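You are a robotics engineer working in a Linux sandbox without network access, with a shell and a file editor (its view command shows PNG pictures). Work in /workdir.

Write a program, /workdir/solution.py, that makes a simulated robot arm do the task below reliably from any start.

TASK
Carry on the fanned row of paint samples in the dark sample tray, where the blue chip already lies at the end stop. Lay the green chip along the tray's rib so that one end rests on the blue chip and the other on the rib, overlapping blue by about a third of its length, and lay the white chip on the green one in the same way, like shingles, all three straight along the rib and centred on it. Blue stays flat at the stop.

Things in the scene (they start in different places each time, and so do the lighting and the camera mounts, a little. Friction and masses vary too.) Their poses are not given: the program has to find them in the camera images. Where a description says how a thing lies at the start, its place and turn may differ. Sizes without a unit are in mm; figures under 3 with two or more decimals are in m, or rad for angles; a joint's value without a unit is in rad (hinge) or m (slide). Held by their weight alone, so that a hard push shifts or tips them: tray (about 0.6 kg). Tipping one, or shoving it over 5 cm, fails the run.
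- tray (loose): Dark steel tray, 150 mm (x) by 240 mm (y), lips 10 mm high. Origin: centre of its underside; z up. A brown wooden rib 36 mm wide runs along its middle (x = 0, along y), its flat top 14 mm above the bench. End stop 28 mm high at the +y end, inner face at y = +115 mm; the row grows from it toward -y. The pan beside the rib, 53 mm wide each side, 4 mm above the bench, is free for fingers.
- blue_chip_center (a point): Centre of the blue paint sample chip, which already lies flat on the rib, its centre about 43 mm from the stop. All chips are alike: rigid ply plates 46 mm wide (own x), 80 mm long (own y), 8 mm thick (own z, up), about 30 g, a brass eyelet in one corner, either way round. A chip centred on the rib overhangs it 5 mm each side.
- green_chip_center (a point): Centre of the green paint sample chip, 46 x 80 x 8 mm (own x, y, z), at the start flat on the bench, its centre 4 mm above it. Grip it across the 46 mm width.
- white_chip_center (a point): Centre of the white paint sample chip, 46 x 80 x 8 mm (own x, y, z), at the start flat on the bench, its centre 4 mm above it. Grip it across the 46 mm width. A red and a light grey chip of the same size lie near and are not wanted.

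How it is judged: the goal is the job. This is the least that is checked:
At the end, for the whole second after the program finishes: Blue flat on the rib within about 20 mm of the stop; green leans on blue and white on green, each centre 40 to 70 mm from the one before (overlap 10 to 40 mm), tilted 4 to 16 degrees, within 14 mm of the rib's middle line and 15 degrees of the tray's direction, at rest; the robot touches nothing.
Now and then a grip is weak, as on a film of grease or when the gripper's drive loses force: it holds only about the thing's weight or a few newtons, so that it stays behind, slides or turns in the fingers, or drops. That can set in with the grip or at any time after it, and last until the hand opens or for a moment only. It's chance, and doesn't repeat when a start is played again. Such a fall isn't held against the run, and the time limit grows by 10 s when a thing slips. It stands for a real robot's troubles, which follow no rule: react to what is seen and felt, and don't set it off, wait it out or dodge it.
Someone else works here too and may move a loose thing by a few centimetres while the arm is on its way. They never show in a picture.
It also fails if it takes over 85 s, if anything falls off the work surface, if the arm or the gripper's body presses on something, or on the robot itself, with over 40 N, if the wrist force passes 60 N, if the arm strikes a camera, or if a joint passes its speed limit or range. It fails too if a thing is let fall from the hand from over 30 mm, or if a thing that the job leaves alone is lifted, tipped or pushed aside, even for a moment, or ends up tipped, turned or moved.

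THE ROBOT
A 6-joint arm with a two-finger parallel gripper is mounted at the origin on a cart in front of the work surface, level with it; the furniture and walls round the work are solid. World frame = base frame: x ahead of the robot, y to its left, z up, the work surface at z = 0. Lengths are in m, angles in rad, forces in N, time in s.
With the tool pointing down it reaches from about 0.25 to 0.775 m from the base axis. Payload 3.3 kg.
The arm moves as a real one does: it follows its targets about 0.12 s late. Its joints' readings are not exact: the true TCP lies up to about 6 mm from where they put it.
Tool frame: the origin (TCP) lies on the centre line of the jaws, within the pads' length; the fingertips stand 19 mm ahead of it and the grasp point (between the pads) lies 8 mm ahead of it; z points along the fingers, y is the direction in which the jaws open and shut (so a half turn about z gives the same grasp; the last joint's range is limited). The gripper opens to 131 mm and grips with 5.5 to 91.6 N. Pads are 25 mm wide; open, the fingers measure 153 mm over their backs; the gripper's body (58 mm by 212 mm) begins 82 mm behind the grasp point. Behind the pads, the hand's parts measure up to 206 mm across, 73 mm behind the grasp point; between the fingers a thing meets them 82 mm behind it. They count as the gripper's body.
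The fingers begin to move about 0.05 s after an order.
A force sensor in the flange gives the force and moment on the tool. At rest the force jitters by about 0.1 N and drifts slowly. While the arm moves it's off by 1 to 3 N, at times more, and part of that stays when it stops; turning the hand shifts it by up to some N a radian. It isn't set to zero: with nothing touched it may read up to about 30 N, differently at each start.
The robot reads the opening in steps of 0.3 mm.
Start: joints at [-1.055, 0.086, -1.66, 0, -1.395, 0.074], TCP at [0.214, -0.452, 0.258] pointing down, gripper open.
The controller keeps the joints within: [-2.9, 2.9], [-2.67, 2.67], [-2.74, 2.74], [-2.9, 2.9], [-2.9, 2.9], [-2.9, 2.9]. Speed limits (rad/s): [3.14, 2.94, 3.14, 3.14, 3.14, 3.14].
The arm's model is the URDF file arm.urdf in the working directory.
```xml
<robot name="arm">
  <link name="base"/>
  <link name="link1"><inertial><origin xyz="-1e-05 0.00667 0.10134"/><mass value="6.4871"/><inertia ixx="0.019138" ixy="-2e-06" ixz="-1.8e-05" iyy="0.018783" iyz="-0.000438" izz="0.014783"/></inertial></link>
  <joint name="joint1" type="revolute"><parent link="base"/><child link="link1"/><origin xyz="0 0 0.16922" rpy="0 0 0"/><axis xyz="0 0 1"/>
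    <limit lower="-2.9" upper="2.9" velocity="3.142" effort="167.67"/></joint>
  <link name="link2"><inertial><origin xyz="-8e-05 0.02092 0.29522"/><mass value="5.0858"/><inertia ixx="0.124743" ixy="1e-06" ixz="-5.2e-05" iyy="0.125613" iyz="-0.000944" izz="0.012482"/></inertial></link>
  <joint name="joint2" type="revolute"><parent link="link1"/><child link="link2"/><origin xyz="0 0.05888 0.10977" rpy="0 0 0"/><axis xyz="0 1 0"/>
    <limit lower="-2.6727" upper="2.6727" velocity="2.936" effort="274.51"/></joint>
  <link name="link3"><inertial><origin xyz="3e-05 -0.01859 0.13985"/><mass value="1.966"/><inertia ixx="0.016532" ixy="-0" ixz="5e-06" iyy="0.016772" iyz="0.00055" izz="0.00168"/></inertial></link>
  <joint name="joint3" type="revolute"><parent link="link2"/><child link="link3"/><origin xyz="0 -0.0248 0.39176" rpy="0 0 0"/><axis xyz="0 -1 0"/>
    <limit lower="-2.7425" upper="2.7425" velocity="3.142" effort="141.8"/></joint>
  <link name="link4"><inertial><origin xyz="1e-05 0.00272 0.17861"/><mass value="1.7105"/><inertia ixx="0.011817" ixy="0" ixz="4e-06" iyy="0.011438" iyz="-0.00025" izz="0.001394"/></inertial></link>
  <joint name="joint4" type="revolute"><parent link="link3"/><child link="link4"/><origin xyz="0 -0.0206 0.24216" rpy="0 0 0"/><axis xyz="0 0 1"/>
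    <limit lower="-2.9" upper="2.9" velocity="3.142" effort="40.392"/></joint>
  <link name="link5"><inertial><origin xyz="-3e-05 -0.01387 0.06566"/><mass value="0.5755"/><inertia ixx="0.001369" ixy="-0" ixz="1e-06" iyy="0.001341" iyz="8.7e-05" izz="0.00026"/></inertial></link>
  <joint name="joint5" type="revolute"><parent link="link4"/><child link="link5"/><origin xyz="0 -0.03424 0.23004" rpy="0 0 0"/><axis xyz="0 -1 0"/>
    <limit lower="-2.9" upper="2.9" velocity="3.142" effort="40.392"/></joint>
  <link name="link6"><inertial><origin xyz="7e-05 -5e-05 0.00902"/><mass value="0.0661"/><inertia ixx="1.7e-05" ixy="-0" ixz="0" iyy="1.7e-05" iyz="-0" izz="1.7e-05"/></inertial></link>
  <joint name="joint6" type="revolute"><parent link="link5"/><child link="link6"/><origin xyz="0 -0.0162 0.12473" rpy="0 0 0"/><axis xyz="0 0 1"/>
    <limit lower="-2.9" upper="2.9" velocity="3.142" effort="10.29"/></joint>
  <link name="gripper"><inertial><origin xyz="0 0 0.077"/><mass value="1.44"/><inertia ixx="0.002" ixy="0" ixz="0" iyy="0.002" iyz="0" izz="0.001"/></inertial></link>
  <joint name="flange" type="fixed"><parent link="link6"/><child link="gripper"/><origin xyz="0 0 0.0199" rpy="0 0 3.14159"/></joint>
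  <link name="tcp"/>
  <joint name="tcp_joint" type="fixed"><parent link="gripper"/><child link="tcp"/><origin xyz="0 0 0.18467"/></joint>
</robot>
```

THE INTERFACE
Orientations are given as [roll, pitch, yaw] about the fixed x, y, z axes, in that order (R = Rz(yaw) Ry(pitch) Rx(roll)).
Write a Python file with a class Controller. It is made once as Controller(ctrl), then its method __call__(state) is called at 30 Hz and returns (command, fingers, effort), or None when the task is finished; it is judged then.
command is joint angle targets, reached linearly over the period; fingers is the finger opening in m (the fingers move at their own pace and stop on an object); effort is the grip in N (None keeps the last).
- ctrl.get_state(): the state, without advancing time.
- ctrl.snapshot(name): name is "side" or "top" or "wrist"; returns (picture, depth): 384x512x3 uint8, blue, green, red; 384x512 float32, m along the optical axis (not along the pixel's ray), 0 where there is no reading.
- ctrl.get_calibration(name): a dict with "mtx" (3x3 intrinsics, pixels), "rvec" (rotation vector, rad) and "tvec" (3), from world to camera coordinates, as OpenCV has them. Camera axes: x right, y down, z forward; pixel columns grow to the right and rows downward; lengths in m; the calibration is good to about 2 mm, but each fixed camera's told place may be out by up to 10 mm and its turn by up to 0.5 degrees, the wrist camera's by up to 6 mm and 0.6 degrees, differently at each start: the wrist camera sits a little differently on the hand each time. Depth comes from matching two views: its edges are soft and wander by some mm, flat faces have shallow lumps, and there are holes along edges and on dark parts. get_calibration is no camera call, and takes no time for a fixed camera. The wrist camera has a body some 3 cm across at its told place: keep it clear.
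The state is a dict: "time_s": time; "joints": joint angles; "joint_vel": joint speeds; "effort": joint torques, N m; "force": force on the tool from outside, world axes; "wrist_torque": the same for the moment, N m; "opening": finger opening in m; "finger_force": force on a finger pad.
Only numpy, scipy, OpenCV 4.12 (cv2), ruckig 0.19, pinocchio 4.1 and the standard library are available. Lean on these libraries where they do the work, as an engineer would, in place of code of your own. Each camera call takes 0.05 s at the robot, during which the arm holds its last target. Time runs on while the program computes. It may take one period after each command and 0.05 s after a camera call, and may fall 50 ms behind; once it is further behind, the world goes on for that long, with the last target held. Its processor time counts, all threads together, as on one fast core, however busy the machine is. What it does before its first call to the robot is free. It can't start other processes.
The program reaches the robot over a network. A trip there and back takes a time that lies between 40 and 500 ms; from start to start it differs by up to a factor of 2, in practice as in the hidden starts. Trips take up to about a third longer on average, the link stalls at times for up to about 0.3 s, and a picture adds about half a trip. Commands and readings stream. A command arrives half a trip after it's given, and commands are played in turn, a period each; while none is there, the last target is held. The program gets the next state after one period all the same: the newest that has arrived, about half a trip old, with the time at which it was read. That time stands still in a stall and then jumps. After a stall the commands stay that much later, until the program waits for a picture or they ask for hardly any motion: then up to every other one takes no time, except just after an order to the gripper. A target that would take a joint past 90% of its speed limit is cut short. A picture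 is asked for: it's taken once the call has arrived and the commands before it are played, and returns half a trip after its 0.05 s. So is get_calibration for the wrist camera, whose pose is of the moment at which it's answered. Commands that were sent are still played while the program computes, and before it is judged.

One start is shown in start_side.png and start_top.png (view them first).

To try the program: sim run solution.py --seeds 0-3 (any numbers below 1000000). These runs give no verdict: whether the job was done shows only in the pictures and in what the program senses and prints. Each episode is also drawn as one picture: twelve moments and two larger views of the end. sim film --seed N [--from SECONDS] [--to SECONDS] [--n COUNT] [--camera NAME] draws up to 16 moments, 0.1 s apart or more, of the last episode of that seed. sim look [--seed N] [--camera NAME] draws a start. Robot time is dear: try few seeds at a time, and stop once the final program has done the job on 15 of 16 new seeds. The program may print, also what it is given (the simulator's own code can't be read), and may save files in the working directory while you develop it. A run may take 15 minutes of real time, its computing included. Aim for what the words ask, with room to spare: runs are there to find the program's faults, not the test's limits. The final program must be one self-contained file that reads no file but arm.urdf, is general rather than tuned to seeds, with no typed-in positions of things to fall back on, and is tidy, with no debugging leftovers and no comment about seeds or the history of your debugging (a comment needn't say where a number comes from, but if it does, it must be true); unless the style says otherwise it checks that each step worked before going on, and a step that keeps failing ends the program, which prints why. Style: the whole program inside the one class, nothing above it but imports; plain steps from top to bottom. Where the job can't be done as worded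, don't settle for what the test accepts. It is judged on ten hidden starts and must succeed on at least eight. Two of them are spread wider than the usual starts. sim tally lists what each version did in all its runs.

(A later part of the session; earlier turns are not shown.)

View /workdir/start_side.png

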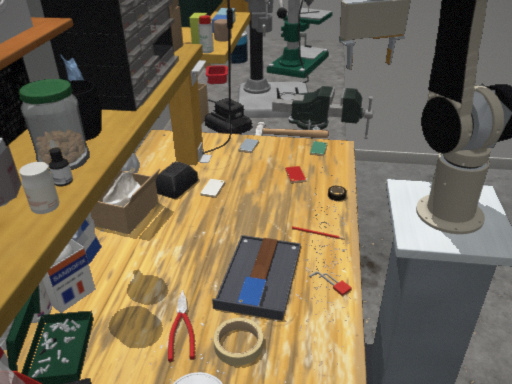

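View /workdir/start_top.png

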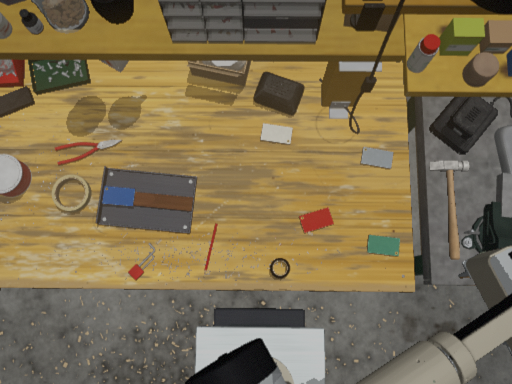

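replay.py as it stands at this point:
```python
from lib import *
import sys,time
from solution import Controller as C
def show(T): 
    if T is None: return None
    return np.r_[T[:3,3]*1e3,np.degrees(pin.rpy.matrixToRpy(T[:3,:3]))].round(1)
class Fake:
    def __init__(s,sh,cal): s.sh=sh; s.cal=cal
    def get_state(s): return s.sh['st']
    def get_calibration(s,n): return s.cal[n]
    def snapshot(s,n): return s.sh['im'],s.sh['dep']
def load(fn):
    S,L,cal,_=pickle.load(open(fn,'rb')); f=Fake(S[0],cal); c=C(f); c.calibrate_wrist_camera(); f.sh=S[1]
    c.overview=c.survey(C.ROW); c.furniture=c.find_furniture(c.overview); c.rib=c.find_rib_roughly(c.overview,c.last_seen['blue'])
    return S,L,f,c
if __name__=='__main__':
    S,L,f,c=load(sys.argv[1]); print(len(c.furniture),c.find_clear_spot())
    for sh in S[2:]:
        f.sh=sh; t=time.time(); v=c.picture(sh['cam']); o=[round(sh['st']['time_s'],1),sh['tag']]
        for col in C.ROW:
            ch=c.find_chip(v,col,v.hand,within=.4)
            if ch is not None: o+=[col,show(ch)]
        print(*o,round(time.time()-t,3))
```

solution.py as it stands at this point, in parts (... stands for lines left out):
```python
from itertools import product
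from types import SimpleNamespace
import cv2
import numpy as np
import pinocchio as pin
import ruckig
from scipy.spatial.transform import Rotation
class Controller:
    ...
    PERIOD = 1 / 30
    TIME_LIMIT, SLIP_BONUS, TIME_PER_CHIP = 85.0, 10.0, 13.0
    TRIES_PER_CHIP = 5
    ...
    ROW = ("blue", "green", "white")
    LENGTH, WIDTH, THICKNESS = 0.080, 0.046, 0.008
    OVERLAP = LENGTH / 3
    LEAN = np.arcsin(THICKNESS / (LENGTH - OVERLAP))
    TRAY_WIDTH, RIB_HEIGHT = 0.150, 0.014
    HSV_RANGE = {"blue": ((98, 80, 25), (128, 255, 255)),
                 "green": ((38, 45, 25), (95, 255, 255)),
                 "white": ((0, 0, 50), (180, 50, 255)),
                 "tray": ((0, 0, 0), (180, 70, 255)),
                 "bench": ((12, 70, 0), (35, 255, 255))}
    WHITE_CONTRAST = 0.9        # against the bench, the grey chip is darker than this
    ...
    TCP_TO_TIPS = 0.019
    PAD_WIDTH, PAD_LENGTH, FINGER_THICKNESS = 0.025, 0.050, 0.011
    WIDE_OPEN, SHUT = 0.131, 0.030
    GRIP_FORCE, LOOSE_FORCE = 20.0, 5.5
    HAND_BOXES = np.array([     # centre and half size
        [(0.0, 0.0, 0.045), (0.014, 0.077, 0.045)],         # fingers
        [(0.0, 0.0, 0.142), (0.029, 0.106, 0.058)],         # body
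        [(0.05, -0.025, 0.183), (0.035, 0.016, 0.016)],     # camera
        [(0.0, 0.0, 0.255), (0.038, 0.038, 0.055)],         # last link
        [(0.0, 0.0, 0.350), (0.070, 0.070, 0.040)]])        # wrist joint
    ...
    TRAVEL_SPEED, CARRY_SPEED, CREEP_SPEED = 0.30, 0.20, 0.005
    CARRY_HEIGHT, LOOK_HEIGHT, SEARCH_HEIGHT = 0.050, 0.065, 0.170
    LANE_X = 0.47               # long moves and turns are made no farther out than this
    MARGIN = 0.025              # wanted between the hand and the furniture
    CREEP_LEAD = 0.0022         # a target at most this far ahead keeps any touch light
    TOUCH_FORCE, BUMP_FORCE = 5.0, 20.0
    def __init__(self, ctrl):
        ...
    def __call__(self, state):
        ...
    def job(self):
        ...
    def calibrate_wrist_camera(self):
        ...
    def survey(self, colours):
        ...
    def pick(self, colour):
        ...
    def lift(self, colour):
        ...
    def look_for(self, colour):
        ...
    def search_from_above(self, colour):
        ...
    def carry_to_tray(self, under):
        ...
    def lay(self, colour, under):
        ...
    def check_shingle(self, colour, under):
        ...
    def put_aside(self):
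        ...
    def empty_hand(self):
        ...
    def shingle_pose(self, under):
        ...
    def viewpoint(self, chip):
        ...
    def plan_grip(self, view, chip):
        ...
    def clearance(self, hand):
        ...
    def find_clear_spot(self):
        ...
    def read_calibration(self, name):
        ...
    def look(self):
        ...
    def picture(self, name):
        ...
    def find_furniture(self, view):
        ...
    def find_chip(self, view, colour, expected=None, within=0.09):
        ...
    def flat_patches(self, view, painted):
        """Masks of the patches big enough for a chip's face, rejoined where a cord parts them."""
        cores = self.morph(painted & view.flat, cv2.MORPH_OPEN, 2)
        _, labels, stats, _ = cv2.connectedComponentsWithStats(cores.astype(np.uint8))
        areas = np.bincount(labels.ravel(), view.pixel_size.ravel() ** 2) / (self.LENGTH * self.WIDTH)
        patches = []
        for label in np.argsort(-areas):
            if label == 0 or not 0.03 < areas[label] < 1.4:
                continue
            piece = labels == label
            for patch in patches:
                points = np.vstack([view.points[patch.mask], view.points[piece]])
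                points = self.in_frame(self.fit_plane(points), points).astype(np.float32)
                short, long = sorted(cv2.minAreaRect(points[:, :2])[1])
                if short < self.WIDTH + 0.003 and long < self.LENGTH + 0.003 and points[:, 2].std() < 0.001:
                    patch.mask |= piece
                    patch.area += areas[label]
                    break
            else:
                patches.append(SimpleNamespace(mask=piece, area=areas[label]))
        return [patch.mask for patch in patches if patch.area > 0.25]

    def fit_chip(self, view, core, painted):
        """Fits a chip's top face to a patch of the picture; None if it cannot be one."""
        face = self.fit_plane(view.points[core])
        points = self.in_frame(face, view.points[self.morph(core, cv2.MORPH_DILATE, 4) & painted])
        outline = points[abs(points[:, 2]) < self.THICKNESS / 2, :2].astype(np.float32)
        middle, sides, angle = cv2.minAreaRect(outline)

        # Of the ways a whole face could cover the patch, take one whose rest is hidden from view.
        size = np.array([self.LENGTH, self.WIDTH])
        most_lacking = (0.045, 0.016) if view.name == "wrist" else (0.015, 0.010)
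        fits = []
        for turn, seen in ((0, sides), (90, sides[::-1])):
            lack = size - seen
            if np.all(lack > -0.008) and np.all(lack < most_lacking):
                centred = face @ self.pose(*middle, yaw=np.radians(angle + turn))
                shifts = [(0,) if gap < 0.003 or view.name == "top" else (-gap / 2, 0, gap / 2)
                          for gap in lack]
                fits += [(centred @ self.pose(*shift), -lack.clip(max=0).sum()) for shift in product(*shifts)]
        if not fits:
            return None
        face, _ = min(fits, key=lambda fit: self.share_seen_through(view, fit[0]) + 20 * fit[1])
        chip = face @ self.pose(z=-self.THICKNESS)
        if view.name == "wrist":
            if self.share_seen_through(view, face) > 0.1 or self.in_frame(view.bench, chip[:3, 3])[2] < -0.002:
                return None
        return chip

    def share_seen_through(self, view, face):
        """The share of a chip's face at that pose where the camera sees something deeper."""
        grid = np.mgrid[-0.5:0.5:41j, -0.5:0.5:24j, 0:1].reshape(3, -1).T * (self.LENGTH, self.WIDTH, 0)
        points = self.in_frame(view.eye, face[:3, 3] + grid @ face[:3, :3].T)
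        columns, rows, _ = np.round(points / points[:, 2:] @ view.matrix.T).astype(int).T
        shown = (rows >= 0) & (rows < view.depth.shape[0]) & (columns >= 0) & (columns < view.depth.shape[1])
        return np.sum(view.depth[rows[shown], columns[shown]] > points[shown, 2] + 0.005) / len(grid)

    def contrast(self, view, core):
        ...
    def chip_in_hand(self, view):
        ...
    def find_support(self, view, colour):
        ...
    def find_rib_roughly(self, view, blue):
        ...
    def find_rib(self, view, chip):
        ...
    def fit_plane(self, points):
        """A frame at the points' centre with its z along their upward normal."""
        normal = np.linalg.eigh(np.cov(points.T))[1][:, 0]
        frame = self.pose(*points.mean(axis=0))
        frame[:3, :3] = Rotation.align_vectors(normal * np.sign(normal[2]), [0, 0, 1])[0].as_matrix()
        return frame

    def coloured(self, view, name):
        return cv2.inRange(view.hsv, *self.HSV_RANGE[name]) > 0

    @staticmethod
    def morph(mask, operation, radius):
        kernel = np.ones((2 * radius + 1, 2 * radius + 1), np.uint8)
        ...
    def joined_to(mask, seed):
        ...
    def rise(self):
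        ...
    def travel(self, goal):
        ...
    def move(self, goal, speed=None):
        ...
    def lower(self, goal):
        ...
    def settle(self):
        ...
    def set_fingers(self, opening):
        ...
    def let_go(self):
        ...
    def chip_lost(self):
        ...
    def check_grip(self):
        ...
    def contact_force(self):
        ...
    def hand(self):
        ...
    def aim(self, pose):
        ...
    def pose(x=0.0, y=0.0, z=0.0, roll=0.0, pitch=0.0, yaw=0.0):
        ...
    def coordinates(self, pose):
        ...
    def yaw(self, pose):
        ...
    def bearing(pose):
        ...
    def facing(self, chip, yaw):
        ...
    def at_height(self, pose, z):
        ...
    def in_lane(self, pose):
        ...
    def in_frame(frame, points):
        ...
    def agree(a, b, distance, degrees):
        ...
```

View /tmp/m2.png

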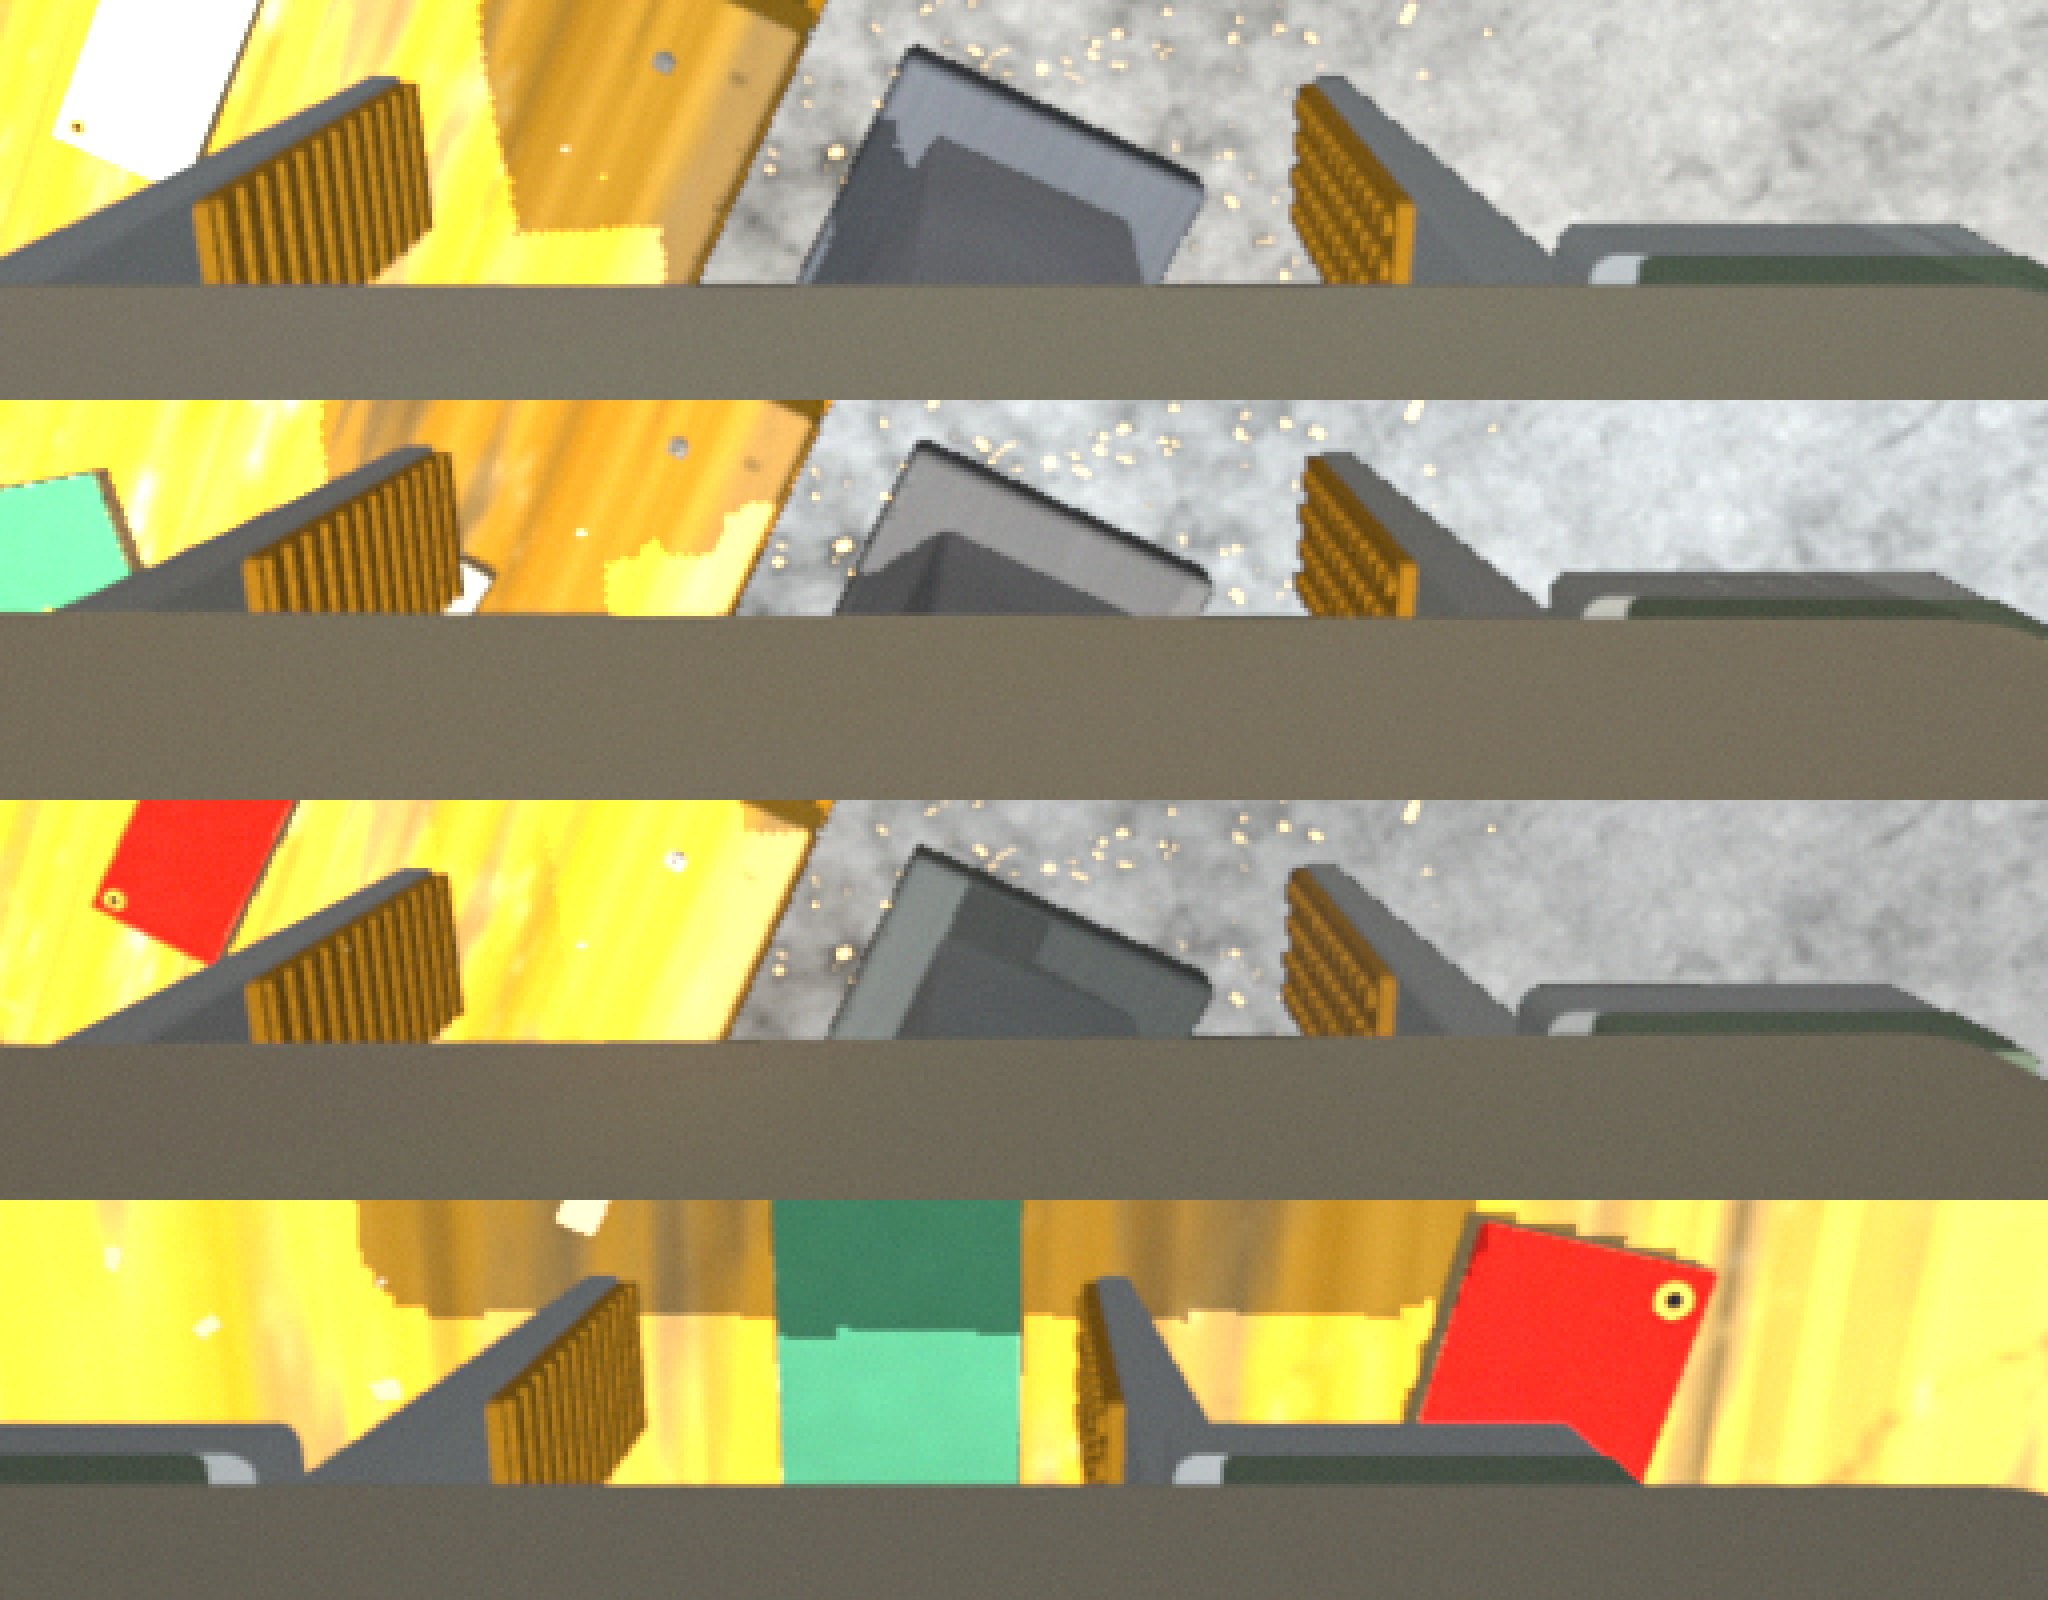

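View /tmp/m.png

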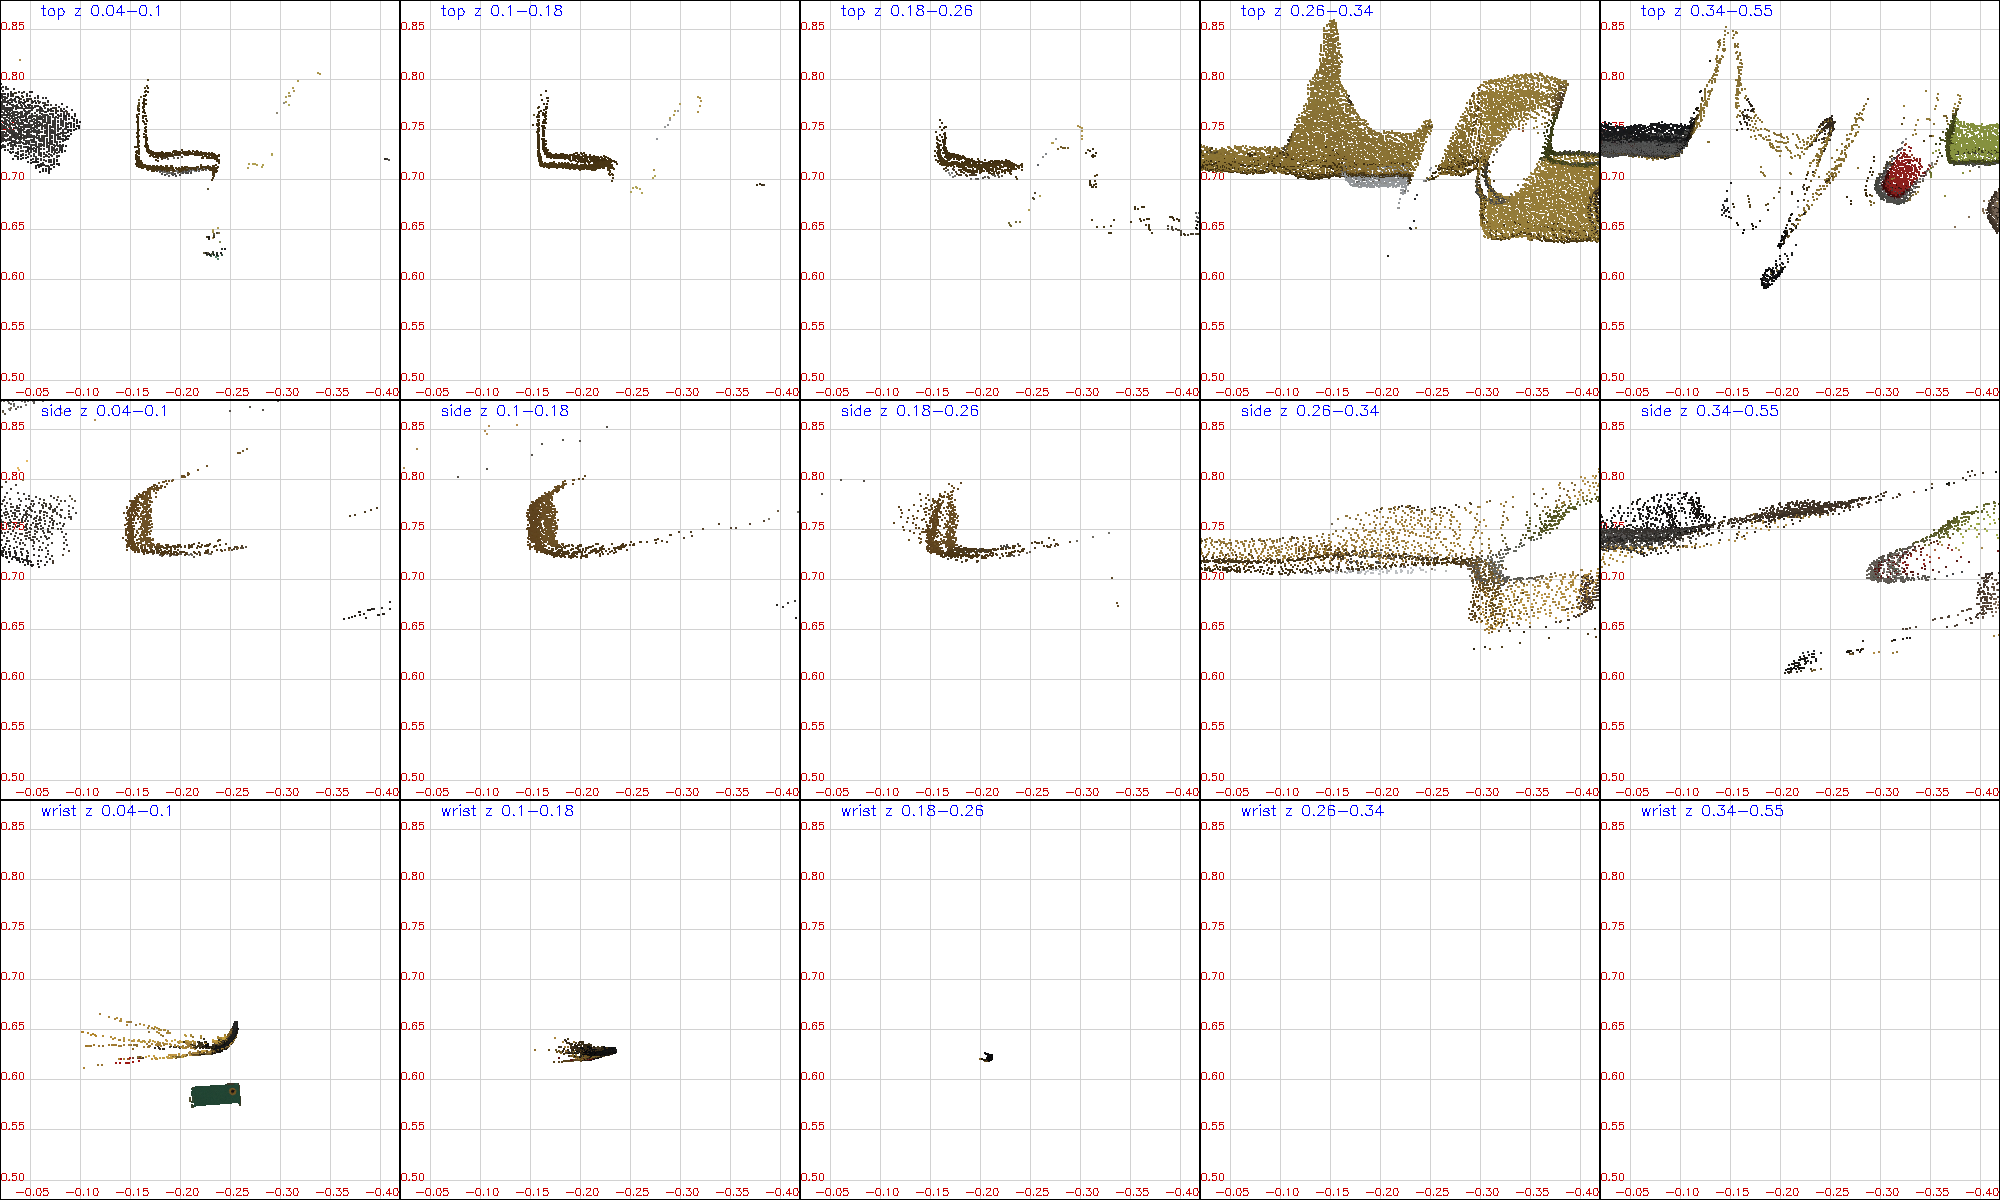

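```bash
cd /workdir; python3 - <<'E'
s=open('/workdir/solution.py').read()
s=s.replace("""                points = self.in_frame(self.fit_plane(points), points).astype(np.float32)
                short, long = sorted(cv2.minAreaRect(points[:, :2])[1])
                if short < self.WIDTH + 0.003 and long < self.LENGTH + 0.003 and points[:, 2].std() < 0.001:
""","""                points = self.in_frame(self.fit_plane(points), points)
                _, sides = self.fit_rectangle(points)
                small = np.all(np.sort(sides) < (self.WIDTH + 0.003, self.LENGTH + 0.003))
                if small and points[:, 2].std() < 0.001:
""")
a=s.index("    def fit_chip(self"); b=s.index("    def share_seen_through")
s=s[:a]+'''    def fit_chip(self, view, core, painted):
        """Fits a chip's top face to a patch of the picture; None if it cannot be one."""
        plane = self.fit_plane(view.points[core])
        points = self.in_frame(plane, view.points[self.morph(core, cv2.MORPH_DILATE, 4) & painted])
        rectangle, sides = self.fit_rectangle(points[abs(points[:, 2]) < self.THICKNESS / 2])
        face = plane @ rectangle
        if sides[0] < sides[1]:
            face, sides = face @ self.pose(yaw=np.pi / 2), sides[::-1]
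        size, underside = np.array([self.LENGTH, self.WIDTH]), self.pose(z=-self.THICKNESS)
        if view.name == "top":
            return face @ underside if np.all(abs(size - sides) < (0.015, 0.011)) else None

        # Of the ways a whole face could cover the patch, take one whose rest is hidden from view.
        faces = []
        for turn, lack in ((0.0, size - sides), (np.pi / 2, size - sides[::-1])):
            if np.all(lack > -0.005) and np.all(lack < (0.045, 0.018)):
                shifts = [(0.0, -gap / 2, gap / 2) if gap > 0.003 else (0.0,) for gap in lack]
                faces += [face @ self.pose(yaw=turn) @ self.pose(*xy) for xy in product(*shifts)]
        doubts = [self.share_seen_through(view, face) for face in faces]
        if min(doubts, default=1.0) > 0.1:
            return None
        chip = faces[np.argmin(doubts)] @ underside
        return chip if self.in_frame(view.bench, chip[:3, 3])[2] > -0.002 else None

'''+s[b:]
s=s.replace('''    def coloured(self''','''    def fit_rectangle(self, points):
        """The frame and the sides of the least rectangle round the points' x and y."""
        middle, sides, angle = cv2.minAreaRect(np.ascontiguousarray(points[:, :2] * 1000, np.float32))
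        return self.pose(*np.divide(middle, 1000), yaw=np.radians(angle)), np.divide(sides, 1000)

    def coloured(self''')
open('/workdir/solution.py','w').write(s)
E
python3 replay.py data/run_15958_786.pkl && python3 a6.py
```

```text
5072 [ 0.3401 -0.2036]
3.3 pick green green [ 554.8 -237.4    2.5   -0.4   -0.8    4.3] 0.04
5.2 pick green green [ 555.  -237.9    2.9   -0.2   -0.8    4.4] 0.053
9.3 pick green green [ 555.2 -237.8   49.    -0.1   -0.9    3.6] 0.045
13.3 lay green blue [488.7 242.8  17.2  -0.5  -0.5  95.6] green [506.  147.8  47.    0.2  -8.6  95.7] 0.054
14.8 lay green blue [488.4 243.   17.   -0.6  -0.7  94.9] green [495.5 190.   32.7  -0.2  -8.7  97.1] 0.069
18.4 check green blue [488.4 242.8  16.9  -0.5  -0.6  96.2] green [495.2 190.1  22.2  -0.8  -9.6  95.9] 0.074
22.0 pick white white [ 319.2 -331.     1.7   -0.4   -0.9   -1.4] 0.074
23.4 pick white white [ 319.  -330.5    1.8   -0.3   -0.7   -1.7] 0.05
27.6 pick white white [ 318.7 -330.    47.8   -0.3   -0.7   -1.7] 0.08
31.4 lay white green [495.9 191.   23.6  -0.5  -9.6  95.8] white [505.8  87.2  48.    0.1  -8.7  95.8] 0.055
33.1 lay white blue [486.7 257.3  17.4  -0.5  -0.5  96.5] green [495.4 190.5  23.   -0.6  -9.3  96.4] white [501.9 137.9  32.4  -0.   -8.6  96.5] 0.049
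36.8 check white green [495.7 191.2  23.   -0.7  -9.5  95.8] white [501.5 136.9  22.1  -0.7  -9.4  96.3] 0.069
0.03277468681335449 namespace(pose=array([[1.   , 0.   , 0.   , 0.   ],
       [0.   , 1.   , 0.   , 0.   ],
       [0.   , 0.   , 1.   , 0.002],
       [0.   , 0.   , 0.   , 1.   ]]), span=0.046, opening=0.06, turn=0.0, height=0.002, plain=np.True_, cost=np.float64(0.0006023394353553628))
0.58 -0.1 ['plain hy0 l-0 r25 back25/25 0.04s', 'plain hy45 l-0 r25 back18/25 0.07s', 'plain hy90 l-0 r25 back0/25 0.07s', 'plain hy135 l-0 r25 back-18/25 0.09s']
0.6 -0.2 ['plain hy0 l-0 r25 back25/25 0.07s', 'plain hy45 l-0 r25 back40/25 0.14s', 'ends hy0 l0 r25 back40/25 0.09s', 'plain hy-45 l-0 r24 back18/25 0.04s']
0.63 -0.24 ['wide hy0 l-16 r25 back40/25 0.06s', 'ends hy-45 l-16 r25 back40/25 0.21s', 'ends hy0 l-16 r25 back40/25 0.16s', 'wide hy-45 l-16 r25 back40/25 0.23s']
0.63 -0.3 ['wide hy0 l-16 r25 back70/25 0.14s', 'ends hy-45 l-16 r23 back70/25 0.20s', 'ends hy0 l-16 r25 back70/25 0.22s', 'wide hy-45 l-16 r25 back70/25 0.19s']
0.6 -0.33 ['wide hy0 l-8 r25 back25/25 0.05s', 'ends hy-45 l-16 r25 back40/25 0.09s', 'ends hy0 l-8 r25 back40/25 0.10s', 'wide hy-45 l-16 r25 back40/25 0.09s']
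0.66 -0.2 ['wide hy0 l-16 r25 back70/25 0.10s', 'ends hy-45 l-16 r23 back70/25 0.28s', 'ends hy0 l-16 r25 back70/25 0.10s', 'wide hy-45 l-16 r25 back70/25 0.14s']
0.66 -0.28 ['NONE', 'NONE', 'NONE', 'wide hy-45 l-16 r5 back100/25 0.20s']
0.63 0 ['plain hy0 l-0 r25 back25/25 0.04s', 'wide hy45 l-8 r25 back18/25 0.08s', 'ends hy0 l-8 r25 back40/25 0.10s', 'ends hy45 l-8 r25 back40/25 0.10s']
```

View /tmp/m2.png

View /tmp/m.png

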